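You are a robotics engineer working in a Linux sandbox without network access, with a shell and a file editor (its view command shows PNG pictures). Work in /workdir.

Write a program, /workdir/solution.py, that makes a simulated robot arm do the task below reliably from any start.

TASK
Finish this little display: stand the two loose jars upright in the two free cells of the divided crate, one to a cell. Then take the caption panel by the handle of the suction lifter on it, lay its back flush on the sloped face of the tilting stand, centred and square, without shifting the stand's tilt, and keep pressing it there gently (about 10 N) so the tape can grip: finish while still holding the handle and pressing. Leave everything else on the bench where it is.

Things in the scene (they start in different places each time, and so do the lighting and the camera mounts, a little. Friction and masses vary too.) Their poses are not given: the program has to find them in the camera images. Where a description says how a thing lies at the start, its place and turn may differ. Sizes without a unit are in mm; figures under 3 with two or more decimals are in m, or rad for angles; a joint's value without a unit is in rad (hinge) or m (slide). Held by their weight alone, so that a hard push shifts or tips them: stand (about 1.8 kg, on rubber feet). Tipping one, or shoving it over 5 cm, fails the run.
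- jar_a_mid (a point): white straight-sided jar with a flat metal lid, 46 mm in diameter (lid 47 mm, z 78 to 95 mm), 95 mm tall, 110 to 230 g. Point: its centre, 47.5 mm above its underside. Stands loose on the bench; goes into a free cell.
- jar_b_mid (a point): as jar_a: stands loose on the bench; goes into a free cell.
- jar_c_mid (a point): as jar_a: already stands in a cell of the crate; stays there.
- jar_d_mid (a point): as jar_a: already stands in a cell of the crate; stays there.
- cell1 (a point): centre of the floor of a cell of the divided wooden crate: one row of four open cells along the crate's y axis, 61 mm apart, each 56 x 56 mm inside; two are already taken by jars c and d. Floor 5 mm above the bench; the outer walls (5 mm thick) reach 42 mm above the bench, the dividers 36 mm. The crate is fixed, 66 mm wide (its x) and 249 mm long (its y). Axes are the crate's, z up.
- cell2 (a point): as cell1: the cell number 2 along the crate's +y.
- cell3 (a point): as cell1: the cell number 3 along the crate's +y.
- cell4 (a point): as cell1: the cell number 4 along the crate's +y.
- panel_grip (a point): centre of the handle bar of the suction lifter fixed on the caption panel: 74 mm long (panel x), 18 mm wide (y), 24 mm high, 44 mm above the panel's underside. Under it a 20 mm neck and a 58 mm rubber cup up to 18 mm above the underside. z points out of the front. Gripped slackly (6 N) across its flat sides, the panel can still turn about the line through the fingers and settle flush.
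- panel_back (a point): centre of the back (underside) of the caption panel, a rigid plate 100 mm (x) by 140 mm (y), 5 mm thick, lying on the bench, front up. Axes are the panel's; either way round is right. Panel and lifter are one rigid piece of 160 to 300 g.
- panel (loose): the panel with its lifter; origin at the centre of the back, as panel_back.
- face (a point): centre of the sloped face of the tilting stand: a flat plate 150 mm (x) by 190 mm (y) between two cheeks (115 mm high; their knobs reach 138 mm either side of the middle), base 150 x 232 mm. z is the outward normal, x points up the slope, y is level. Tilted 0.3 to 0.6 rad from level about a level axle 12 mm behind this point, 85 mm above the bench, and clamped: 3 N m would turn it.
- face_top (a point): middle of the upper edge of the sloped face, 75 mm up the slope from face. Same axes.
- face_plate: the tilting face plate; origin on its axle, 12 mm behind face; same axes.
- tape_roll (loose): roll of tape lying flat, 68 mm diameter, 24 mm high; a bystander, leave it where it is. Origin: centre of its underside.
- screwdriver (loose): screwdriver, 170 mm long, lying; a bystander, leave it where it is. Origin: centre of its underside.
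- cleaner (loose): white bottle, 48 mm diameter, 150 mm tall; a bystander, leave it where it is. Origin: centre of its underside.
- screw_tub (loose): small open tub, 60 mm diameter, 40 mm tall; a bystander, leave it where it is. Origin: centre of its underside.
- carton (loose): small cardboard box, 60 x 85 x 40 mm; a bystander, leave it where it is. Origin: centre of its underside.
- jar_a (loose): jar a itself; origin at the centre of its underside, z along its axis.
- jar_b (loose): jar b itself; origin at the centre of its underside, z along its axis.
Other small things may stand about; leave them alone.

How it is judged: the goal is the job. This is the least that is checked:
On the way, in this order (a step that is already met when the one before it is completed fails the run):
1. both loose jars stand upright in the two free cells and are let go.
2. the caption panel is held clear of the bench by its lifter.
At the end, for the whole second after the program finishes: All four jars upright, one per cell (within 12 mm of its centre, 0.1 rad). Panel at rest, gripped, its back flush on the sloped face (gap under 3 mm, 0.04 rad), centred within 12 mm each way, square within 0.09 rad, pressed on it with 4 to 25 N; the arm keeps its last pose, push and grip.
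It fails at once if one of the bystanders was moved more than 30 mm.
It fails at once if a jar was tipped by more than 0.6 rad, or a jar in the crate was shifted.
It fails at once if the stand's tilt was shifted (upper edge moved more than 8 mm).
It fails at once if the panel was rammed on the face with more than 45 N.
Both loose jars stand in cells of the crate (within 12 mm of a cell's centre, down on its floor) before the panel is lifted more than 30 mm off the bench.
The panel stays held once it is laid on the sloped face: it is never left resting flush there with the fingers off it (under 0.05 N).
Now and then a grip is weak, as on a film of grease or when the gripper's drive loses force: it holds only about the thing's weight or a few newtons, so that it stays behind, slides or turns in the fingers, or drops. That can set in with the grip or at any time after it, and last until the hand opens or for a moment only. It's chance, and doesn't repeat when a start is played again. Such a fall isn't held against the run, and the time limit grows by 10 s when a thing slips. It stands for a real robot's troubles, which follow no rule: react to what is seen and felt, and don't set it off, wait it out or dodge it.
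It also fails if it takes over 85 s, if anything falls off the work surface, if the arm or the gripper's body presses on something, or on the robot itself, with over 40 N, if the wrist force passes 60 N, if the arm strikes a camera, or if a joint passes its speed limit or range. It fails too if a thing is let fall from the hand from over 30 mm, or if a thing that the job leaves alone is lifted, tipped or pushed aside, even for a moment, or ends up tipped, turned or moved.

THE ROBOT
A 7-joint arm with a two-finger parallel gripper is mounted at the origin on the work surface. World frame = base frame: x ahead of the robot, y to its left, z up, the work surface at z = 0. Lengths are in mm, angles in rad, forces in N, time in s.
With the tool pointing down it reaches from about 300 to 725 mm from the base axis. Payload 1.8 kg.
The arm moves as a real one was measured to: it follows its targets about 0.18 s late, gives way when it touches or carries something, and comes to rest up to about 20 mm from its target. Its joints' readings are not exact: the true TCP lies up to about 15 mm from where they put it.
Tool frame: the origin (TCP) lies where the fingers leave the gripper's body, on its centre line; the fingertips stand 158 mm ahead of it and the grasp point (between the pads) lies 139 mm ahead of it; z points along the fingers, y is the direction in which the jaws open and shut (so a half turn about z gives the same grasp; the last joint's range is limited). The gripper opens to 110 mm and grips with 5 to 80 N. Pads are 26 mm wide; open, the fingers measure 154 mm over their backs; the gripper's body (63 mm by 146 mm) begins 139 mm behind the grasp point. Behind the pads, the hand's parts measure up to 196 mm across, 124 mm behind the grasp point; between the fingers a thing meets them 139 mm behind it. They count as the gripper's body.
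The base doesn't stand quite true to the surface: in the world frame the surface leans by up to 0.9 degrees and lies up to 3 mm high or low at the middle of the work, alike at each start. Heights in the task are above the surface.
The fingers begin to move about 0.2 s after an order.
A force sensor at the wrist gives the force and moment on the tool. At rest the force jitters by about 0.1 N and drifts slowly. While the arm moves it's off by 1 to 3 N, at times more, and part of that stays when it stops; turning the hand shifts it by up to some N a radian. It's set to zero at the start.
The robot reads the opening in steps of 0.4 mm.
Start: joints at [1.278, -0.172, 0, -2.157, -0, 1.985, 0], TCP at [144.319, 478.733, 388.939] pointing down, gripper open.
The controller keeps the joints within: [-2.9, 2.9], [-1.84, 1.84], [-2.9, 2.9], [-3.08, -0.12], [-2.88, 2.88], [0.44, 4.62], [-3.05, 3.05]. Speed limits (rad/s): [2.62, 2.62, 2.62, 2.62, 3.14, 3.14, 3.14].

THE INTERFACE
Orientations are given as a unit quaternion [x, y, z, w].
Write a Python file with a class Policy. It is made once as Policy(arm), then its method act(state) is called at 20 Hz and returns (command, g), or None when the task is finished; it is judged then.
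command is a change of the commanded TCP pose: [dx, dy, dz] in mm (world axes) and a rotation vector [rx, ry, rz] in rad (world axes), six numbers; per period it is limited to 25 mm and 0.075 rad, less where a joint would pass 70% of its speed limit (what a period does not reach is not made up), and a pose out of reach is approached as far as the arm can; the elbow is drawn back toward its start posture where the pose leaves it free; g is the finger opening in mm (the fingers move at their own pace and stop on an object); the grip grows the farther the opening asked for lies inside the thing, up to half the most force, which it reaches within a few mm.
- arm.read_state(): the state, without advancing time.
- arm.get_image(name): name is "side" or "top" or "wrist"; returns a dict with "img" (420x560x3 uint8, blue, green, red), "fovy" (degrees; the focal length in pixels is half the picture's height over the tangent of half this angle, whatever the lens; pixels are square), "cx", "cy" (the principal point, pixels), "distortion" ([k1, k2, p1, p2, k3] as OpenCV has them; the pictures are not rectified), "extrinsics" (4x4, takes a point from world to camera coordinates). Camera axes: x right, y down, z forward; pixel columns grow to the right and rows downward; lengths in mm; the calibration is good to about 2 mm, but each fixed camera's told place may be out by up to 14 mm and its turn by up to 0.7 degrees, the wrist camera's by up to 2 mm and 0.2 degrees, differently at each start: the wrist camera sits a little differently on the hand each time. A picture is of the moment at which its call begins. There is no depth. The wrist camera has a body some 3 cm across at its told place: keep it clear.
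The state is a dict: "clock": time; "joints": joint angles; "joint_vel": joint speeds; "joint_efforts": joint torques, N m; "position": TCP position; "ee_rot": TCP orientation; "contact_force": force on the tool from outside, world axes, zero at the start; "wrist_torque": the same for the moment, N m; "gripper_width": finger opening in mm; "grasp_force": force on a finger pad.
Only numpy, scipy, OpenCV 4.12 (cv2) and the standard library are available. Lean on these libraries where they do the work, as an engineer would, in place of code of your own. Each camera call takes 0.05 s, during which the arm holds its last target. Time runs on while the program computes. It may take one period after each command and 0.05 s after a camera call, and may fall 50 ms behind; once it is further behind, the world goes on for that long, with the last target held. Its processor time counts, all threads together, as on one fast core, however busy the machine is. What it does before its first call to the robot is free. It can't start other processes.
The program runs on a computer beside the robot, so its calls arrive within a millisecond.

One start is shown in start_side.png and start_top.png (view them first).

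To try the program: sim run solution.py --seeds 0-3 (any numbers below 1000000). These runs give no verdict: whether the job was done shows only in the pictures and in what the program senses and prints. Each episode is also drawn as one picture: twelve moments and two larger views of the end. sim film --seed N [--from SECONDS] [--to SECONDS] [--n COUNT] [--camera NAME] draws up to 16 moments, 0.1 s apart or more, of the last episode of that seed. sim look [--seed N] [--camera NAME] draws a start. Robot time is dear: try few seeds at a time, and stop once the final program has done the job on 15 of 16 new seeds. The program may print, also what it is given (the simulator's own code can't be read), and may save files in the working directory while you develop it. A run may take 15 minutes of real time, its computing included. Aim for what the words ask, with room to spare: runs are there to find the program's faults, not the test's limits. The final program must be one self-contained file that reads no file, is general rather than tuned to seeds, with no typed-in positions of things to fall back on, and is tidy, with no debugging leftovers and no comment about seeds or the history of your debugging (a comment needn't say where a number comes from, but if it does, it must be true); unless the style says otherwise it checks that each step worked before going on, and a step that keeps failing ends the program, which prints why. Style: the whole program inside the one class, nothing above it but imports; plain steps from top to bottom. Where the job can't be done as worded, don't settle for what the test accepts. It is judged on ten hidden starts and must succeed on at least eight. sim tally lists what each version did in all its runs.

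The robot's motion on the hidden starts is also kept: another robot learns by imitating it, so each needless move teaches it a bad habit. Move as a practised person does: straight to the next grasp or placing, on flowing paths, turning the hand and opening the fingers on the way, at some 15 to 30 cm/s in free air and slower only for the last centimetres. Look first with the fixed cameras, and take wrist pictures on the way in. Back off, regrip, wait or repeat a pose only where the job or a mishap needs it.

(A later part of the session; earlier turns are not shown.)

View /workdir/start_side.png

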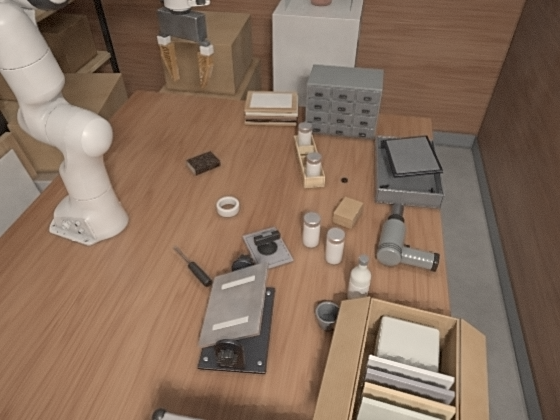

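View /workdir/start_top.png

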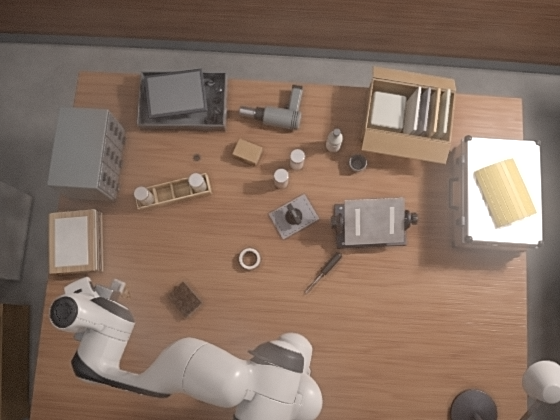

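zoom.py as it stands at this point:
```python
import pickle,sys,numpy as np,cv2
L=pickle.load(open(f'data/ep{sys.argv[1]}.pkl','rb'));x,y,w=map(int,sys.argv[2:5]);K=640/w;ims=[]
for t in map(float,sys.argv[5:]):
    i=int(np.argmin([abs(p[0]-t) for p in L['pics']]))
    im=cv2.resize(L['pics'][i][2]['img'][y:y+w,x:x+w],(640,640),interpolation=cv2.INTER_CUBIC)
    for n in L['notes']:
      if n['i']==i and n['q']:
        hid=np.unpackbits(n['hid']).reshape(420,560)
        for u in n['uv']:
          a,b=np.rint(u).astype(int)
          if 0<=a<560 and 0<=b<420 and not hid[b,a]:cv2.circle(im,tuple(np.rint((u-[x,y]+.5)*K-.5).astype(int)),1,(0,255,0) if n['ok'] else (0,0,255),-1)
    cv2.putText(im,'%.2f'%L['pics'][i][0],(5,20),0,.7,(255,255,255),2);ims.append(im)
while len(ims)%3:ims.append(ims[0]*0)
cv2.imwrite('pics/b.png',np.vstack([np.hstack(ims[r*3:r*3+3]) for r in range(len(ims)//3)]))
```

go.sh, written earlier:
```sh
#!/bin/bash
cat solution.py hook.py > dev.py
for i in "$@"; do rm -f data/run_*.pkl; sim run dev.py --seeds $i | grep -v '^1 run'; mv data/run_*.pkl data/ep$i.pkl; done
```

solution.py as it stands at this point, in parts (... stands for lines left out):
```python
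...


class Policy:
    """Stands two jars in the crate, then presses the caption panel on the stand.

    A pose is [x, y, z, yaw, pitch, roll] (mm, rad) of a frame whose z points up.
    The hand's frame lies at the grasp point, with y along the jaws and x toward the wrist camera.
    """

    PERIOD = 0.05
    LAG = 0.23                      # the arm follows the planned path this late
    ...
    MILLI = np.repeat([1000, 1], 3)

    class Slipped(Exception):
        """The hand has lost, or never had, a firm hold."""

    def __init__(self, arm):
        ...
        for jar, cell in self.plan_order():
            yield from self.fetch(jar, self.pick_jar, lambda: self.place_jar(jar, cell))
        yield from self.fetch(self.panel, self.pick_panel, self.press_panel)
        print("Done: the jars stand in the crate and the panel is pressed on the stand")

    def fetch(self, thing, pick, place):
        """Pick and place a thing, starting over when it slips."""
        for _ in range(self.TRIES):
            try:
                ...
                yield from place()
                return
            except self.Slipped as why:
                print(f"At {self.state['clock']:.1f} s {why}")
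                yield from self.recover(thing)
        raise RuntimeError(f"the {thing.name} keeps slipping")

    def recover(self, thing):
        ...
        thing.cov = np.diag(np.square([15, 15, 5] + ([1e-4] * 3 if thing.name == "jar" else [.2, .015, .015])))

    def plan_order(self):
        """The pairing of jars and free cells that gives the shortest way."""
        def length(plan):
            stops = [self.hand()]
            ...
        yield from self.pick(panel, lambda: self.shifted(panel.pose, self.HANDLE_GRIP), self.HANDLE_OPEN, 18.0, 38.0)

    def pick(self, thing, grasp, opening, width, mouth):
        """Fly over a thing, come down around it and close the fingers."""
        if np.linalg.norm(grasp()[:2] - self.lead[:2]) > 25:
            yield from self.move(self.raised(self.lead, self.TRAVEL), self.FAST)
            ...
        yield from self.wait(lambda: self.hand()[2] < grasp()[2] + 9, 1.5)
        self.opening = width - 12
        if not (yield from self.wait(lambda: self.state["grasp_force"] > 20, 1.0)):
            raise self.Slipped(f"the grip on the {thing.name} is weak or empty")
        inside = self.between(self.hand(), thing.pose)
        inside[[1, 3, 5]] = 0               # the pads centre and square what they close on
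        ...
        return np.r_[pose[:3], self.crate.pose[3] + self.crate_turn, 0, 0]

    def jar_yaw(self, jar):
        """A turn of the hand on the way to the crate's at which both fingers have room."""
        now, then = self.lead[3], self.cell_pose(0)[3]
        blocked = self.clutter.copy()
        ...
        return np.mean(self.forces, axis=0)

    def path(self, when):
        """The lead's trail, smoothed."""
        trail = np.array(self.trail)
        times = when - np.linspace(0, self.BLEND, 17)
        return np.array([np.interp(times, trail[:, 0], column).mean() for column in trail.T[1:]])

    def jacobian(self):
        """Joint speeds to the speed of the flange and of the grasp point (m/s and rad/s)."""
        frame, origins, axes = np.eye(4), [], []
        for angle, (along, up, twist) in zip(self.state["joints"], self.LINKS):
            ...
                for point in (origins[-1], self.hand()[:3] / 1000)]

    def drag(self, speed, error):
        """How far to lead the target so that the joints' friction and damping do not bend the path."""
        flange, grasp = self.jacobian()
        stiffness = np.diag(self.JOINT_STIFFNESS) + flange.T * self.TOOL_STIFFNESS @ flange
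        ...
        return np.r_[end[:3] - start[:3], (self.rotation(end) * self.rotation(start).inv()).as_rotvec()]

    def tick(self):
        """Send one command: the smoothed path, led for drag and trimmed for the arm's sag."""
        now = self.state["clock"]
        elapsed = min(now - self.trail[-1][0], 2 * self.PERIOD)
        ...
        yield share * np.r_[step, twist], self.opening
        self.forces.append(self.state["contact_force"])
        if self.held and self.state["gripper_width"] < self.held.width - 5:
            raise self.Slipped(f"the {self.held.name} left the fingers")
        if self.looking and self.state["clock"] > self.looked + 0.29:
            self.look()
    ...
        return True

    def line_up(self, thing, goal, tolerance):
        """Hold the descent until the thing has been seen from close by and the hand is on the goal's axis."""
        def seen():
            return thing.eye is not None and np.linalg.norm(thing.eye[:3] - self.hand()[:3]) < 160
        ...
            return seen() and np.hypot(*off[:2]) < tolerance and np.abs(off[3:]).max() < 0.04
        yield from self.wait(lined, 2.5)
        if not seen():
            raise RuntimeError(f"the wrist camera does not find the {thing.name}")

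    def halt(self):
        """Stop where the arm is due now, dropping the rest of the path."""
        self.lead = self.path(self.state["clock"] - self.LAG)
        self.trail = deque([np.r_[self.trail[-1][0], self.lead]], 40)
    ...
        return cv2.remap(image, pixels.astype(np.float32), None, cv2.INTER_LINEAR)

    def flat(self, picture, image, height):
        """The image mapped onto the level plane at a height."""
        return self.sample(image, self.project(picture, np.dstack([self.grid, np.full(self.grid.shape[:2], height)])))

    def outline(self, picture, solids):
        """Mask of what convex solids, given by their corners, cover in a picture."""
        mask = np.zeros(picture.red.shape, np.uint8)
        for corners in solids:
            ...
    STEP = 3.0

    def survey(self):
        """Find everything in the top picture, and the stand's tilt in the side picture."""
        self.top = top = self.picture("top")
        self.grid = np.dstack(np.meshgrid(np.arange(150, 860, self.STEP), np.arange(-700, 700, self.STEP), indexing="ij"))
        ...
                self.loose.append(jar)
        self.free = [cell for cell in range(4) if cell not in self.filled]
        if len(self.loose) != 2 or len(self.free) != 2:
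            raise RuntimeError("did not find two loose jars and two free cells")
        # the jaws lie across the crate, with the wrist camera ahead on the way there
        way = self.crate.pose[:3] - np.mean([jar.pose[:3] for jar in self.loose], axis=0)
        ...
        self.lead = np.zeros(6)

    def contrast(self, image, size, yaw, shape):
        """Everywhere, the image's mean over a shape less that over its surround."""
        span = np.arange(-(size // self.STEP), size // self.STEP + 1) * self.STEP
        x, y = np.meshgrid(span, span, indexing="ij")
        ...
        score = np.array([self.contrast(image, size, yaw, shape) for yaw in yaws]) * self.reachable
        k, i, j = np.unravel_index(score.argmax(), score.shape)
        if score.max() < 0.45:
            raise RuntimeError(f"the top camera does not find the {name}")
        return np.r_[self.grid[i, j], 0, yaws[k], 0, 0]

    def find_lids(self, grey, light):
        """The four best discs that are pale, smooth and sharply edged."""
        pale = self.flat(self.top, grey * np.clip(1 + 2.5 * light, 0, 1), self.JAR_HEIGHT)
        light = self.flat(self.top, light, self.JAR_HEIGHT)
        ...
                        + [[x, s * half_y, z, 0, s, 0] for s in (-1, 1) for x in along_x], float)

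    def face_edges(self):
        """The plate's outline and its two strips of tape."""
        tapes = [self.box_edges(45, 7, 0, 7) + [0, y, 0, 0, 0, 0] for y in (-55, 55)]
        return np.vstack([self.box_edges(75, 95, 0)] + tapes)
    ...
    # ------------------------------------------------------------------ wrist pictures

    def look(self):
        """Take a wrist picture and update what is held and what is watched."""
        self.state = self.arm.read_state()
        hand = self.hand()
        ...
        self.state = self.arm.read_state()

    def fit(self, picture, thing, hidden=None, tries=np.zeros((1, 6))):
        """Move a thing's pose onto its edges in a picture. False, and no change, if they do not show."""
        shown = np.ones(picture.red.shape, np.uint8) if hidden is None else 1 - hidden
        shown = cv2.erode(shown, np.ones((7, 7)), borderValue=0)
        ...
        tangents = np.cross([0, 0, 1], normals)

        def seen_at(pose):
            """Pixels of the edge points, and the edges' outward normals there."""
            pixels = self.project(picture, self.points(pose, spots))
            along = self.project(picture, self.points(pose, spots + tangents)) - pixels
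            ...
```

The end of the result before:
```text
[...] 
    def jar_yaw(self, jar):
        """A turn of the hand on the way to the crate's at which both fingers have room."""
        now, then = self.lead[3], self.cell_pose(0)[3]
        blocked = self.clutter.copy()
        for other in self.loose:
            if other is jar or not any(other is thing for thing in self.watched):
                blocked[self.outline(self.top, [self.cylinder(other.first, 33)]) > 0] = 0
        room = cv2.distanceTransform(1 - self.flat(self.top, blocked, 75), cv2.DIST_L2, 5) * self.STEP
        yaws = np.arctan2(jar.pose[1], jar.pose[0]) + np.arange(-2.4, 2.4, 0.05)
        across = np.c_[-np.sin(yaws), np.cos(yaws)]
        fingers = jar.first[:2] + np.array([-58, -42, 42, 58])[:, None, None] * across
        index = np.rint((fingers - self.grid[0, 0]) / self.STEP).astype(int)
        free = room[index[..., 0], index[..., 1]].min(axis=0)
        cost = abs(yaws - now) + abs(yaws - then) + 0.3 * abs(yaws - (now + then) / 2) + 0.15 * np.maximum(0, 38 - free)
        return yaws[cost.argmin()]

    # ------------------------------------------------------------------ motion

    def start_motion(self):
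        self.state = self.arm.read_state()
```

```bash
cd /workdir; cat > solution.py <<'E'
import copy
import itertools
from collections import deque
from types import SimpleNamespace

import cv2
import numpy as np
from scipy.optimize import least_squares
from scipy.spatial.transform import Rotation


class Policy:
    """Stands two jars in the crate, then presses the caption panel on the stand.

    A pose is [x, y, z, yaw, pitch, roll] (mm, rad) of a frame whose z points up.
    The hand's frame lies at the grasp point, with y along the jaws and x toward the wrist camera.
    A jar's frame lies on top of its lid; the crate's and the panel's lie under their middles.
    """

    PERIOD = 0.05
    LAG = 0.23                      # the arm follows the planned path this late
    BLEND = 0.4                     # paths are averaged over this time, which rounds their corners
    FAST, NEAR, SLOW, TURN = 260.0, 140.0, 45.0, 1.2
    TRAVEL = 190.0                  # hand height at which the fingertips clear all that stands about
    GRASP_AHEAD = 139.0
    JAR_HEIGHT, JAR_GRIP, JAR_OPEN = 95.0, -27.0, 76.0
    HANDLE_GRIP, HANDLE_OPEN = 46.0, 50.0
    CELL_Y = np.array([-91.5, -30.5, 30.5, 91.5])
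    CELL_FLOOR, RIM = 5.0, 42.0
    PRESS = 10.0
    TRIES = 4
    STEP = 3.0                      # mm per pixel of the bench map

    # the arm's links (modified Denavit-Hartenberg: m, m, quarter turns) and its measured give, in SI units
    LINKS = ((0, .333, 0), (0, 0, -1), (0, .316, 1), (.0825, 0, 1), (-.0825, .384, -1), (0, 0, 1), (.088, .107, 1))
    JOINT_STIFFNESS = np.array([40, 23, 56, 23, 34, 23, 9.5])
    JOINT_DAMPING = np.array([5.5, 5.3, 6, 4.9, 2.7, 1.9, 1])
    JOINT_FRICTION = np.array([.75, .9, .72, .9, .75, .8, .44])
    TOOL_STIFFNESS = np.repeat([330, 13], 3)
    TOOL_DAMPING = np.repeat([35, 2], 3)
    MILLI = np.repeat([1000, 1], 3)

    class Slipped(Exception):
        """The hand has lost, or never had, a firm hold."""

    class Thing:
        """An estimate of a thing's pose, with the edges (point, outward normal) by which it is found."""

        def __init__(self, name, pose, edges, sigma, doubt):
            self.name, self.pose, self.edges = name, np.array(pose, float), edges
            self.expect(sigma, doubt)

        def expect(self, sigma, doubt):
            self.cov = np.diag(np.square(sigma) + 1e-8)
            self.doubt = doubt      # how far around the pose to search
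            self.eye = None         # the hand's pose at the last sighting

    def __init__(self, arm):
        cv2.setNumThreads(1)
        self.arm = arm
        self.state = None
        self.held = None
        self.opening = 110.0
        self.steps = self.run()

    def act(self, state):
        self.state = state
        try:
            return next(self.steps, None)
        except RuntimeError as why:
            print("Stopped:", why)
            return None

    # ------------------------------------------------------------------ the job

    def run(self):
        self.survey()
        self.start_motion()
        for jar, cell in self.plan_order():
            yield from self.fetch(jar, self.pick_jar, lambda: self.place_jar(jar, cell))
        yield from self.fetch(self.panel, self.pick_panel, self.press_panel)
        print("Done: the jars stand in the crate and the panel is pressed on the stand")

    def plan_order(self):
        """The pairing of jars and free cells that gives the shortest way."""
        def length(plan):
            stops = [self.hand()]
            for jar, cell in plan:
                stops += [jar.pose, self.cell_pose(cell)]
            stops = np.array(stops + [self.panel.pose])[:, :2]
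            return np.linalg.norm(np.diff(stops, axis=0), axis=1).sum()
        free = [cell for cell in range(4) if cell not in self.filled]
        return min((list(zip(jars, cells)) for jars in itertools.permutations(self.loose)
                    for cells in itertools.permutations(free)), key=length)

    def fetch(self, thing, pick, place):
        """Pick and place a thing, starting over when it slips."""
        for _ in range(self.TRIES):
            try:
                yield from pick(thing)
                yield from place()
                return
            except self.Slipped as why:
                print(f"At {self.state['clock']:.1f} s {why}")
                yield from self.recover(thing)
        raise RuntimeError(f"the {thing.name} keeps slipping")

    def recover(self, thing):
        self.halt()
        self.opening = self.JAR_OPEN if thing.name == "jar" else self.HANDLE_OPEN
        self.held = None
        self.push, self.trimming = np.zeros(3), np.ones(6)
        thing.expect([15, 15, 5] + ([0] * 3 if thing.name == "jar" else [.2, .015, .015]), 30)
        self.watched.append(thing)
        self.looking = True
        yield from self.wait(lambda: False, 1.0)
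        self.picture("top"), self.picture("side")

    def pick_jar(self, jar):
        yaw = self.jar_yaw(jar)
        yield from self.pick(jar, lambda: self.shifted(self.upright(jar.pose[:3], yaw), self.JAR_GRIP),
                             self.JAR_OPEN, 46.0, 60.0)

    def pick_panel(self, panel):
        self.watched = [panel, self.face]
        yield from self.pick(panel, lambda: self.shifted(panel.pose, self.HANDLE_GRIP), self.HANDLE_OPEN, 18.0, 45.0)

    def pick(self, thing, grasp, opening, width, mouth):
        """Fly over a thing, come down around it and close the fingers."""
        if np.linalg.norm(grasp()[:2] - self.lead[:2]) > 25:
            yield from self.move(self.raised(self.lead, self.TRAVEL), self.FAST)
            self.opening, self.looking = opening, True
            yield from self.move(lambda: self.raised(grasp(), self.TRAVEL), self.FAST)
        yield from self.move(lambda: self.shifted(grasp(), mouth), self.NEAR)
        yield from self.line_up(thing, grasp, 8.0)
        yield from self.move(grasp, 0.7 * self.NEAR)
        self.looking = False
        yield from self.wait(lambda: self.hand()[2] < grasp()[2] + 12, 1.5)
        self.opening = width - 12
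        if not (yield from self.wait(lambda: self.state["grasp_force"] > 20, 1.0)):
            raise self.Slipped(f"the grip on the {thing.name} is weak or empty")
        inside = self.between(self.hand(), thing.pose)
        inside[[1, 3, 5]] = 0               # the pads centre and square what they close on
        tilt = [0, 0, 0] if thing.name == "jar" else [.02, .01, .01]
        self.held = self.Thing(thing.name, inside, thing.edges, [1.5, 2, 2] + tilt, 4)
        self.held.width, self.held.taken = self.state["gripper_width"], self.hand()
        self.watched = [other for other in self.watched if other is not thing]
        self.looking = True

    def place_jar(self, jar, cell):
        nudge = np.zeros(3)

        def seat():
            return self.hand_for(self.joined(self.cell_pose(cell), np.r_[nudge, 0, 0, 0]))

        def height():
            return self.between(seat(), self.hand())[2]

        def touched():
            return self.force()[2] - rest[2] > 3.5

        yield from self.move(self.raised(self.lead, 160 + self.JAR_HEIGHT + self.JAR_GRIP), self.FAST)
        yield from self.move(lambda: self.shifted(seat(), 155), self.FAST)
        ways = [np.array(way) for way in ([-4, 0, 0], [4, 0, 0], [0, -4, 0], [0, 4, 0])]
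        while True:
            yield from self.move(lambda: self.shifted(seat(), self.RIM + 5), 0.85 * self.NEAR)
            yield from self.line_up(self.crate, seat, 3.0)
            rest = self.force()
            yield from self.move(lambda: self.shifted(seat(), 10), 0.5 * self.NEAR, touched)
            yield from self.move(lambda: self.shifted(seat(), -5), self.SLOW, touched)
            yield from self.wait(touched, 0.7)
            self.halt()
            print('set down', self.state['clock'], touched(), self.between(seat(), self.hand()).round(3), (self.force() - rest).round(1))
            if height() < 14:
                break
            if not ways:
                raise RuntimeError("the jar keeps landing on the crate's rim")
            shove = self.rotation(self.hand()).inv().apply(self.force() - rest)
            nudge = ways.pop(int(np.argmax(np.dot(ways, shove))))
        self.opening = 68.0
        self.held = None
        self.filled.append(cell)
        yield from self.wait(lambda: self.state["gripper_width"] > 47, 1.0)

    def press_panel(self):
        def seat():
            return self.hand_for(self.joined(self.face.pose, np.array([0, 0, 0, 0, .06, .04])))
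        yield from self.move(self.raised(self.lead, self.TRAVEL + 25), self.FAST)
        yield from self.move(lambda: self.shifted(seat(), 90), self.FAST)
        yield from self.move(lambda: self.shifted(seat(), 20), 0.6 * self.NEAR)
        yield from self.line_up(self.face, seat, 4.0)
        normal = self.rotation(self.face.pose).apply([0, 0, 1])
        rest = self.force()
        pressing = lambda: (self.force() - rest) @ normal
        yield from self.move(lambda: self.shifted(seat(), -12), 0.5 * self.SLOW, lambda: pressing() > 3)
        self.halt()
        self.trimming = np.repeat([0, 1], 3)
        for k in range(120):
            self.push -= normal * 3.0 * (self.PRESS - pressing()) * self.PERIOD
            if k > 35 and self.state["grasp_force"] > 10:
                self.opening = max(self.opening, 11) + 0.08
            yield from self.tick()
        self.look()
        print('pressed', pressing(), self.between(self.face.pose, self.joined(self.hand(), self.held.pose)).round(3))

    def hand_for(self, pose):
        """The hand's pose that puts the held thing at a pose."""
        return self.joined(pose, self.between(self.held.pose, np.zeros(6)))

    def cell_pose(self, cell):
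        """A jar's pose when it stands in a cell, turned as the hand that puts it there."""
        mouth = self.points(self.crate.pose, np.array([0, self.CELL_Y[cell], self.RIM]))
        return self.shifted(self.upright(mouth, self.crate.pose[3] + self.crate_turn),
                            self.CELL_FLOOR + self.JAR_HEIGHT - self.RIM)

    def upright(self, position, yaw):
        """A pose square to the bench, whose lean shows in the crate and the panel lying on it."""
        up = sum(self.rotation(thing.pose).apply([0, 0, 1]) / (thing.cov[4, 4] + thing.cov[5, 5])
                 for thing in (self.crate, self.panel))
        ahead, left, high = Rotation.from_euler("z", -yaw).apply(up)
        return np.r_[position, yaw, ahead / high, -left / high]

    def jar_yaw(self, jar):
        """A turn of the hand on the way to the crate's at which both fingers have room."""
        now, then = self.lead[3], self.cell_pose(0)[3]
        blocked = self.clutter.copy()
        for other in self.loose:
            if other is jar or other not in self.watched:
                blocked[self.outline(self.top, [self.cylinder(other.first, 33)]) > 0] = 0
        room = cv2.distanceTransform(1 - self.flat(self.top, blocked, 75), cv2.DIST_L2, 5) * self.STEP
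        yaws = np.arctan2(jar.pose[1], jar.pose[0]) + np.arange(-2.4, 2.4, 0.05)
        across = np.c_[-np.sin(yaws), np.cos(yaws)]
        fingers = jar.first[:2] + np.array([-58, -42, 42, 58])[:, None, None] * across
        index = np.rint((fingers - self.grid[0, 0]) / self.STEP).astype(int)
        free = room[index[..., 0], index[..., 1]].min(axis=0)
        turning = abs(yaws - now) + abs(yaws - then) + 0.3 * abs(yaws - (now + then) / 2)
        return yaws[np.argmin(turning + 0.15 * np.maximum(0, 38 - free))]

    # ------------------------------------------------------------------ motion

    def start_motion(self):
        self.state = self.arm.read_state()
        self.lead = np.zeros(6)
        self.lead = self.hand()             # runs ahead along straight lines; the arm follows its smoothed trail
        self.trail = deque([np.r_[self.state["clock"] - self.PERIOD, self.lead]], 40)
        self.sent = self.state["position"].copy(), Rotation.from_quat(self.state["ee_rot"])
        self.trim, self.trimming = np.zeros(6), np.ones(6)
        self.push = np.zeros(3)
        self.forces = deque([self.state["contact_force"]], 3)
        self.looking, self.looked = False, self.state["clock"]

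    def hand(self):
        turn = Rotation.from_quat(self.state["ee_rot"])
        angles = (turn * Rotation.from_rotvec([np.pi, 0, 0])).as_euler("ZYX")
        angles[0] += 2 * np.pi * np.round((self.lead[3] - angles[0]) / (2 * np.pi))
        return np.r_[self.state["position"] + turn.apply([0, 0, self.GRASP_AHEAD]), angles]

    def force(self):
        return np.mean(self.forces, axis=0)

    def move(self, goal, speed, stop=None):
        """Run the lead to a pose, or to what a function gives, unless `stop` cuts it short."""
        while not (stop and stop()):
            gap = (goal() if callable(goal) else goal) - self.lead
            needed = max(np.linalg.norm(gap[:3]) / speed, np.linalg.norm(gap[3:]) / self.TURN)
            if needed < 0.015:
                return
            elapsed = min(self.state["clock"] - self.trail[-1][0], 2 * self.PERIOD)
            self.lead = self.lead + gap * min(1, elapsed / needed)
            yield from self.tick()

    def wait(self, done, limit):
        end = self.state["clock"] + limit
        while not done():
            if self.state["clock"] > end:
                return False
            yield from self.tick()
        return True

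    def line_up(self, thing, goal, tolerance):
        """Hold the descent until the thing has been seen from close by and the hand is on the goal's axis."""
        def seen():
            return thing.eye is not None and np.linalg.norm(thing.eye[:3] - self.hand()[:3]) < 160

        def lined():
            off = self.between(goal(), self.hand())
            self.lead = self.shifted(goal(), self.between(goal(), self.lead)[2])
            return seen() and np.hypot(*off[:2]) < tolerance and np.abs(off[3:]).max() < 0.04
        yield from self.wait(lined, 2.5)
        if not seen():
            raise RuntimeError(f"the wrist camera does not find the {thing.name}")

    def halt(self):
        """Stop where the arm is due now, dropping the rest of the path."""
        self.lead = self.path(self.state["clock"] - self.LAG)
        self.trail = deque([np.r_[self.trail[-1][0], self.lead]], 40)

    def path(self, when):
        """The lead's trail, smoothed."""
        trail = np.array(self.trail)
        times = when - np.linspace(0, self.BLEND, 17)
        return np.array([np.interp(times, trail[:, 0], column).mean() for column in trail.T[1:]])

    def tick(self):
        """Send one command: the smoothed path, led for drag and trimmed for the arm's sag."""
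        now = self.state["clock"]
        elapsed = min(now - self.trail[-1][0], 2 * self.PERIOD)
        self.trail.append(np.r_[now, self.lead])
        target = self.path(now)
        speed = self.twist(self.path(now - self.PERIOD), target) / self.PERIOD
        error = self.twist(self.hand(), self.path(now - self.LAG)) * self.trimming
        pace = np.hypot(*speed[:2]) / 45 + np.linalg.norm(speed[3:]) / 0.5
        self.trim += 1.2 * elapsed * error / (1 + pace ** 2 + np.array([0, 0, speed[2] / 50, 0, 0, 0]) ** 2)
        ahead = self.trim + self.drag(speed, error) + 0.2 * error
        turn = Rotation.from_rotvec(ahead[3:]) * self.rotation(target) * Rotation.from_rotvec([np.pi, 0, 0])
        step = target[:3] + ahead[:3] - turn.apply([0, 0, self.GRASP_AHEAD]) - self.sent[0]
        twist = (turn * self.sent[1].inv()).as_rotvec()
        share = 1 / max(1, np.linalg.norm(step) / 24, np.linalg.norm(twist) / 0.074)
        self.sent = self.sent[0] + share * step, Rotation.from_rotvec(share * twist) * self.sent[1]
        yield share * np.r_[step, twist], self.opening

        self.forces.append(self.state["contact_force"])
        if self.held and self.state["gripper_width"] < self.held.width - 5:
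            raise self.Slipped(f"the {self.held.name} left the fingers")
        if self.looking and self.state["clock"] > self.looked + 0.29:
            self.look()

    def drag(self, speed, error):
        """How far to lead the target so that the joints' friction and damping do not bend the path."""
        flange, grasp = self.jacobians()
        stiffness = np.diag(self.JOINT_STIFFNESS) + flange.T * self.TOOL_STIFFNESS @ flange
        damping = np.diag(self.JOINT_DAMPING) + flange.T * self.TOOL_DAMPING @ flange
        to_joints = np.linalg.pinv(grasp) / self.MILLI
        rates = to_joints @ speed
        torque = self.JOINT_FRICTION * np.tanh((rates + 2.5 * to_joints @ error) / 0.024)
        torque += damping @ rates + grasp[:3].T @ self.push
        return self.MILLI * (grasp @ np.linalg.solve(stiffness, torque)) - 0.12 * speed

    def jacobians(self):
        """Joint speeds to the speed of the flange and of the grasp point (m/s and rad/s)."""
        frame, origins, axes = np.eye(4), [], []
        for angle, (along, up, twist) in zip(self.state["joints"], self.LINKS):
            link = np.eye(4)
            link[:3, :3] = Rotation.from_euler("XZ", [twist * np.pi / 2, angle]).as_matrix()
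            link[:3, 3] = [along, 0, 0] + up * link[:3, 2]
            frame = frame @ link
            origins.append(frame[:3, 3])
            axes.append(frame[:3, 2])
        return [np.hstack([np.cross(axes, point - np.array(origins)), axes]).T
                for point in (origins[-1], self.hand()[:3] / 1000)]

    # ------------------------------------------------------------------ poses

    @staticmethod
    def rotation(pose):
        return Rotation.from_euler("ZYX", pose[3:])

    def points(self, pose, local):
        return local @ self.rotation(pose).as_matrix().T + pose[:3]

    def joined(self, outer, inner):
        angles = (self.rotation(outer) * self.rotation(inner)).as_euler("ZYX")
        angles[0] += 2 * np.pi * np.round((outer[3] + inner[3] - angles[0]) / (2 * np.pi))
        return np.r_[self.points(outer, inner[:3]), angles]

    def between(self, frame, pose):
        back = self.rotation(frame).inv()
        return np.r_[back.apply(pose[:3] - frame[:3]), (back * self.rotation(pose)).as_euler("ZYX")]

    def twist(self, start, end):
        return np.r_[end[:3] - start[:3], (self.rotation(end) * self.rotation(start).inv()).as_rotvec()]

    def shifted(self, pose, height):
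        return np.r_[self.points(pose, np.array([0, 0, height])), pose[3:]]

    @staticmethod
    def raised(pose, height):
        return np.r_[pose[:2], max(pose[2], height), pose[3:]]

    # ------------------------------------------------------------------ pictures

    def picture(self, name):
        shot = self.arm.get_image(name)
        _, green, red = cv2.split(shot["img"].astype(np.float32))
        return SimpleNamespace(
            red=red, green=green, view=shot["extrinsics"], lens=shot["distortion"][0],
            focal=len(red) / 2 / np.tan(np.radians(shot["fovy"]) / 2), centre=np.array([shot["cx"], shot["cy"]]),
            # dark on the red-brown bench, lit or in shadow; bright on grey, white and pale wood
            pale=cv2.GaussianBlur(green - 1.5 * (red - green), None, 0.7))

    @staticmethod
    def project(picture, points):
        local = points @ picture.view[:3, :3].T + picture.view[:3, 3]
        ray = local[..., :2] / np.maximum(local[..., 2:], 10)
        spread = np.minimum(ray[..., :1] ** 2 + ray[..., 1:] ** 2, 1.5)
        return ray * (1 + picture.lens * spread) * picture.focal + picture.centre

    @staticmethod
    def sample(image, pixels):
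        return cv2.remap(image, pixels.astype(np.float32), None, cv2.INTER_LINEAR)

    def flat(self, picture, image, height):
        """The image mapped onto the level plane at a height."""
        return self.sample(image, self.project(picture, np.dstack([self.grid, np.full(self.grid.shape[:2], height)])))

    def outline(self, picture, solids):
        """Mask of what convex solids, given by their corners, cover in a picture."""
        mask = np.zeros(picture.red.shape, np.uint8)
        for corners in solids:
            cv2.fillConvexPoly(mask, cv2.convexHull(self.project(picture, corners).astype(np.int32)), 1)
        return mask

    def cylinder(self, lid, radius):
        turn = np.linspace(0, 2 * np.pi, 16, endpoint=False)
        return self.points(lid, np.array([[radius * np.cos(a), radius * np.sin(a), z]
                                          for a in turn for z in (0, -self.JAR_HEIGHT)]))

    def block(self, pose, xs, ys, zs):
        return self.points(pose, np.array(list(itertools.product(xs, ys, zs)), float))

    # ------------------------------------------------------------------ first look

    def survey(self):
        """Find everything in the top picture, and the stand's tilt in the side picture."""
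        self.top = top = self.picture("top")
        self.grid = np.dstack(np.meshgrid(np.arange(150, 860, self.STEP), np.arange(-700, 700, self.STEP),
                                          indexing="ij"))
        radius = np.linalg.norm(self.grid, axis=2)
        self.reachable = (radius > 270) & (radius < 780)
        redness = np.log((top.red + 8) / (top.green + 8))
        grey = np.clip(1 - redness / np.median(self.flat(top, redness, 0)), 0, 1)
        light = np.log(top.green + 8)
        light -= np.median(self.flat(top, light, 0))
        self.clutter = cv2.medianBlur((grey > 0.3).astype(np.uint8), 3)

        def box(x, y, half_x, half_y):
            return (x < half_x) & (y < half_y)
        panel = self.match(self.flat(top, grey, 5), 110, "panel", lambda x, y: (
            box(x, y, 48, 68) & ~box(x, y, 30, 30), box(x, y, 64, 84) & ~box(x, y, 52, 72)))
        stand = self.match(self.flat(top, grey, 80), 170, "stand", lambda x, y: (
            box(x, y, 70, 100) | box(x, y, 18, 135), box(x, y, 100, 135) & ~box(x, y, 82, 118) & (x > 30)))
        crate = self.match(self.flat(top, np.minimum(grey / 0.4, 1), self.RIM), 150, "crate", lambda x, y: (
            box(x, y, 33, 124.5) & ~box(x, y, 27, 118.5), box(x, y, 48, 140) & ~box(x, y, 38, 130)))
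        jars = [self.Thing("jar", lid, self.lid_edges(), [4, 4, 0, 0, 0, 0], 4) for lid in self.find_lids(grey, light)]
        self.panel = self.Thing("panel", panel, self.box_edges(50, 70, 5), [4, 4, 0, .1, 0, 0], 6)
        self.crate = self.Thing("crate", crate, self.crate_edges(), [4, 4, 0, .1, 0, 0], 6)
        self.face = self.Thing("stand", stand + [0, 0, 96, 0, -0.45, 0], self.face_edges(), [6, 6, 0, .1, .01, 0], 12)
        for jar in jars:
            self.fit(top, jar)
        for thing in (self.panel, self.crate, self.face):
            self.fit(top, thing, tries=np.outer([-.07, 0, .07], [0, 0, 0, 1, 0, 0]))
        self.panel.edges = self.panel_edges()

        # the side camera's told place is off as well, so only the tilt is taken from it
        tilted = self.Thing("stand", self.face.pose, self.face.edges, [10, 10, 3, .01, .1, .005], 45)
        if self.fit(self.picture("side"), tilted, tries=np.outer(np.linspace(-.15, .15, 7), [0, 0, 0, 0, 1, 0])):
            self.face.pose[4] = tilted.pose[4]

        cells = [self.cell_at(jar.pose) for jar in jars]
        self.filled = [cell for cell in cells if cell is not None]
        self.loose = [jar for jar, cell in zip(jars, cells) if cell is None]
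        if len(self.loose) != 2 or len(set(self.filled)) != 2:
            raise RuntimeError("did not find two loose jars and two free cells")
        # the jaws lie across the crate, with the wrist camera ahead on the way there
        way = self.crate.pose[:3] - np.mean([jar.pose[:3] for jar in self.loose], axis=0)
        self.crate_turn = np.copysign(np.pi / 2, self.rotation(self.crate.pose).apply([0, 1, 0]) @ way)

        for jar in self.loose:
            jar.first = jar.pose.copy()
            jar.expect([15, 15, 8, 0, 0, 0], 48)
        self.panel.expect([10, 10, 8, .03, .02, .02], 22)
        self.crate.expect([10, 10, 8, .03, .02, .02], 22)
        self.face.expect([10, 10, 8, .03, .05, .02], 22)
        self.watched = self.loose + [self.panel, self.crate, self.face]
        self.anchored = False

    def cell_at(self, lid):
        x, y = self.between(self.crate.pose, lid)[:2]
        return int(abs(self.CELL_Y - y).argmin()) if abs(x) < 25 and abs(y) < 115 else None

    def contrast(self, image, size, yaw, shape):
        """Everywhere, the image's mean over a shape less that over its surround."""
        span = np.arange(-(size // self.STEP), size // self.STEP + 1) * self.STEP
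        x, y = np.meshgrid(span, span, indexing="ij")
        inside, around = shape(abs(np.cos(yaw) * x + np.sin(yaw) * y), abs(np.cos(yaw) * y - np.sin(yaw) * x))
        return cv2.filter2D(image, -1, (inside / inside.sum() - around / around.sum()).astype(np.float32))

    def match(self, image, size, name, shape):
        yaws = np.radians(np.arange(-90, 90, 7.5))
        score = np.array([self.contrast(image, size, yaw, shape) for yaw in yaws]) * self.reachable
        k, i, j = np.unravel_index(score.argmax(), score.shape)
        if score.max() < 0.45:
            raise RuntimeError(f"the top camera does not find the {name}")
        return np.r_[self.grid[i, j], 0, yaws[k], 0, 0]

    def find_lids(self, grey, light):
        """The four best discs that are pale, smooth and sharply edged."""
        pale = self.flat(self.top, grey * np.clip(1 + 2.5 * light, 0, 1), self.JAR_HEIGHT)
        light = self.flat(self.top, light, self.JAR_HEIGHT)
        edgy = np.minimum(cv2.magnitude(cv2.Sobel(light, -1, 1, 0), cv2.Sobel(light, -1, 0, 1)) / 0.8, 1)
        score = self.contrast(pale, 36, 0, lambda x, y: (np.hypot(x, y) < 22, abs(np.hypot(x, y) - 30.5) < 4.5))
        score += self.contrast(edgy, 36, 0, lambda x, y: (abs(np.hypot(x, y) - 23.5) < 2, np.hypot(x, y) < 17))
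        score *= self.reachable
        lids = []
        for _ in range(4):
            spot = self.grid[np.unravel_index(score.argmax(), score.shape)]
            lids.append(np.r_[spot, self.JAR_HEIGHT, 0, 0, 0])
            score[np.linalg.norm(self.grid - spot, axis=2) < 40] = 0
        return lids

    # ------------------------------------------------------------------ edge models

    @staticmethod
    def lid_edges():
        """The lid's flat top, inside its chamfer."""
        turn = np.linspace(0, 2 * np.pi, 48, endpoint=False)
        out = np.c_[np.cos(turn), np.sin(turn), 0 * turn]
        return np.c_[22.5 * out, out]

    @staticmethod
    def box_edges(half_x, half_y, z, spacing=5):
        along_x = np.linspace(4 - half_x, half_x - 4, int(2 * half_x / spacing))
        along_y = np.linspace(4 - half_y, half_y - 4, int(2 * half_y / spacing))
        return np.array([[s * half_x, y, z, s, 0, 0] for s in (-1, 1) for y in along_y]
                        + [[x, s * half_y, z, 0, s, 0] for s in (-1, 1) for x in along_x], float)

    def panel_edges(self):
        """The panel's outline and both flanks of the dark frame printed on it."""
        return np.vstack([self.box_edges(50, 70, 5, 6), self.box_edges(43.3, 58.4, 5, 6),
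                          self.box_edges(45.3, 60.4, 5, 6) * [1, 1, 1, -1, -1, 1]])

    def face_edges(self):
        """The plate's outline and its two strips of tape."""
        tapes = [self.box_edges(45, 7, 0, 7) + [0, y, 0, 0, 0, 0] for y in (-55, 55)]
        return np.vstack([self.box_edges(75, 95, 0)] + tapes)

    def crate_edges(self):
        """Both flanks of the pale tops of the walls and dividers."""
        edges = [self.box_edges(33, 124.5, self.RIM, 7)]
        for y in self.CELL_Y:
            cell = self.box_edges(28, 28, self.RIM, 7) * [1, 1, 1, -1, -1, 1] + [0, y, 0, 0, 0, 0]
            cell[(cell[:, 4] != 0) & (abs(cell[:, 1]) < 100), 2] = 36       # the dividers are lower
            edges.append(cell)
        return np.vstack(edges)

    # ------------------------------------------------------------------ wrist pictures

    def look(self):
        """Take a wrist picture and update what is held and what is watched."""
        self.state = self.arm.read_state()
        self.looked = self.state["clock"]
        hand = self.hand()
        picture = self.picture("wrist")
        solids = self.hand_solids(hand)
        if self.held:
            self.follow_held(picture, hand, self.outline(picture, solids))
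            carried = self.joined(hand, self.held.pose)
            solids.append(self.cylinder(carried, 24) if self.held.name == "jar"
                          else self.block(carried, [-51, 51], [-71, 71], [0, 5]))
        hidden = self.outline(picture, solids + [self.cylinder(self.cell_pose(cell), 24) for cell in self.filled])
        for thing in self.watched:
            # a jar tells the top camera's error without ambiguity, so one is sighted first
            if np.linalg.norm(thing.pose[:2] - hand[:2]) < 330 and (self.anchored or thing.name == "jar"):
                self.follow(thing, picture, hand, hidden)
        self.state = self.arm.read_state()

    def hand_solids(self, hand):
        gap = self.state["gripper_width"] / 2
        solids = [self.block(hand, [-40, 20], [-100, 100], [139, 160])]
        for s in (-1, 1):
            solids.append(np.vstack([self.block(hand, [-11, 11], [s * gap, s * (gap + 3)], [-19]),
                                     self.block(hand, [-14, 14], [s * gap, s * (gap + 24)], [30]),
                                     self.block(hand, [-14, 14], [s * gap, s * (gap + 30)], [70, 139])]))
            solids.append(self.block(hand, [-14, 14], [s * gap, s * (gap + 45)], [90, 139]))
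        return solids

    def follow(self, thing, picture, hand, hidden):
        guess = copy.copy(thing)
        if thing.eye is not None:           # the joints' errors change as the arm moves
            moved = np.linalg.norm((hand - thing.eye) * [1, 1, 1, 150, 150, 150])
            turned = 0 if thing.name == "jar" else 4e-5 * moved
            guess.cov = thing.cov + np.diag(np.square(np.repeat([0.3 + 0.02 * moved, turned], 3)))
            guess.doubt = min(20, 6 + 2 * int(moved / 50))
        if not self.fit(picture, guess, hidden):
            return
        if not self.anchored:               # the top camera's error is much the same for all things
            self.anchored = True
            for other in self.watched:
                if other is not thing:
                    other.pose[:3] += guess.pose[:3] - thing.pose[:3]
                    other.doubt = 22
        thing.pose, thing.cov, thing.eye = guess.pose, guess.cov, hand

    def follow_held(self, picture, hand, hidden):
        """Measure the held thing in the hand's frame: it may slide along the fingers or turn between them."""
        held = self.held
        picture = copy.copy(picture)
        picture.view = picture.view @ np.r_[np.c_[self.rotation(hand).as_matrix(), hand[:3]], [[0, 0, 0, 1]]]
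        held.cov = held.cov + np.diag(np.square([.4, .1, .7, 0, 0, 0]))
        if held.name == "jar":              # it stood square to the bench when it was taken
            held.pose[4] = self.between(held.taken, self.upright(held.taken[:3], held.taken[3]))[4]
        else:
            turn = np.array([held.pose[2], 0, -held.pose[0], 0, 1, 0])
            held.cov += np.outer(turn, turn) * 0.015 ** 2 + np.diag([0, 0, 0, 0, 0, .01 ** 2])
        self.fit(picture, held, hidden)

    def fit(self, picture, thing, hidden=None, tries=np.zeros((1, 6))):
        """Move a thing's pose onto its edges in a picture. False, and no change, if they do not show."""
        shown = np.ones(picture.red.shape, np.uint8) if hidden is None else 1 - hidden
        shown = cv2.erode(shown, np.ones((7, 7)), borderValue=0)
        spots, normals = thing.edges[:, :3], thing.edges[:, 3:]
        tangents = np.cross([0, 0, 1], normals)

        def seen_at(pose):
            """Pixels of the edge points, and the edges' outward normals there."""
            pixels = self.project(picture, self.points(pose, spots))
            along = self.project(picture, self.points(pose, spots + tangents)) - pixels
            across = np.c_[along[:, 1], -along[:, 0]] / (np.linalg.norm(along, axis=1, keepdims=True) + 1e-9)
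            outward = self.project(picture, self.points(pose, spots + normals)) - pixels
            return pixels, across * np.sign((across * outward).sum(axis=1, keepdims=True))

        # a wide search needs more of the thing in view than following it does
        visible = self.sample(shown, seen_at(thing.pose)[0][None])[0]
        if visible.sum() < (20 if thing.doubt <= 10 else min(70, 0.8 * len(spots))):
            return False

        # search: slide the model over the picture's gradients
        slope = [cv2.Sobel(picture.pale, -1, *order, scale=1 / 8) for order in ((1, 0), (0, 1))]
        weight = shown / (cv2.magnitude(*slope) + 6)
        slope = cv2.merge([part * weight for part in slope])
        span = np.arange(-thing.doubt, thing.doubt + 0.1, 1 + thing.doubt // 16)
        slides = np.array([[x, y, 0] for x in span for y in span])
        some = slice(None, None, 1 + len(spots) // 120)
        best = -np.inf
        for trial in thing.pose + tries:
            found = self.sample(slope, self.project(picture, self.points(trial, spots[some]) + slides[:, None]))
            score = -np.einsum("spk,pk->s", found, seen_at(trial)[1][some])
            score *= 1 - 0.15 * (slides ** 2).sum(axis=1) / thing.doubt ** 2
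            if score.max() > best:
                best, pose = score.max(), trial + np.r_[slides[score.argmax()], 0, 0, 0]

        # refine: robust least squares on the strongest edges nearby, with the last estimate as a prior
        prior = np.linalg.cholesky(np.linalg.inv(thing.cov)).T
        for reach in (4.0, 2.5):
            pixels, across = seen_at(pose)
            offsets = np.arange(-reach - 1, reach + 1.1, 0.25)
            profile = self.sample(picture.pale, pixels[:, None] + offsets[:, None] * across[:, None])
            drop = profile[:, :-4] - profile[:, 4:]
            peak = drop.argmax(axis=1)
            visible = self.sample(shown, pixels[None])[0] > 0
            use = visible & (drop.max(axis=1) > 4) & (peak > 0) & (peak < drop.shape[1] - 1)
            if use.sum() < 14:
                return False
            targets = (pixels + offsets[peak + 2, None] * across)[use]

            def misfit(trial):
                return ((self.project(picture, self.points(trial, spots[use])) - targets) * across[use]).sum(axis=1)

            def residuals(trial):
                off = misfit(trial)
                return np.r_[0.8 * off / (1 + (off / 0.8) ** 2) ** 0.25, prior @ (trial - thing.pose)]
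            result = least_squares(residuals, pose, method="lm", x_scale=[1, 1, 1, .01, .01, .01], xtol=1e-4, ftol=1e-3)
            pose = result.x
        good = (abs(misfit(pose)) < 1.0).sum()
        thing.q = good, visible.sum()
        if good < max(14, 0.55 * visible.sum()):
            return False
        thing.pose, thing.cov = pose, np.linalg.inv(result.jac.T @ result.jac)
        return True
E
./go.sh 1; python3 show.py 1 n 2 40 | awk '$1<8.5||$1>17' ; python3 show.py 1 l 21 40 | cut -c1-140; python3 zoom.py 1 140 90 230 7.4 8.0 8.3 14.4 23 28
```

View /workdir/pics/b.png

```text
seed 1: stopped at 30.72 s: the program stopped with an error, or used up its computing time (30.72 s, 0.47 s of it while the program computed)
  peaks (forces smoothed over 0.04 s; joint_speed as a share of its limit): {'wrist_N': 9.98, 'joint_speed': 0.3}
  printed:
    Traceback (most recent call last):
      File "/workdir/dev.py", line 698, in act
        pickle.dump(s.L,open('/workdir/data/run_%d.pkl'%s.key(),'wb')) if r is None else None
        ~~~~~~~~~~~^^^^^^^^^^^^^^^^^^^^^^^^^^^^^^^^^^^^^^^^^^^^^^^^^^^
    OSError: [Errno 27] File too large
    set down 8.8667 True [ 1.236e+00  3.030e-01 -2.487e+00 -1.000e-03 -1.000e-03  3.000e-03] [-0.2 -0.4  3.6]
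    set down 16.0667 False [ 1.633e+00 -5.550e-01 -3.012e+00 -1.000e-03 -2.000e-03 -0.000e+00] [-0.2 -0.3  2.6]
    pressed 9.850926289985452 [ 3.450e-01 -4.315e+00 -1.943e+00 -5.000e-03 -1.000e-03  1.800e-02]
    Done: the jars stand in the crate and the panel is pressed on the stand
seed 1 drawn, picture: /workdir/pics/film_22_1.png
Traceback (most recent call last):
  File "/workdir/show.py", line 3, in <module>
    L=pickle.load(open(f'data/ep{sys.argv[1]}.pkl','rb'));mode=sys.argv[2]
_pickle.UnpicklingError: pickle data was truncated
Traceback (most recent call last):
  File "/workdir/show.py", line 3, in <module>
    L=pickle.load(open(f'data/ep{sys.argv[1]}.pkl','rb'));mode=sys.argv[2]
_pickle.UnpicklingError: pickle data was truncated
Traceback (most recent call last):
  File "/workdir/zoom.py", line 2, in <module>
    L=pickle.load(open(f'data/ep{sys.argv[1]}.pkl','rb'));x,y,w=map(int,sys.argv[2:5]);K=640/w;ims=[]
_pickle.UnpicklingError: pickle data was truncated
```

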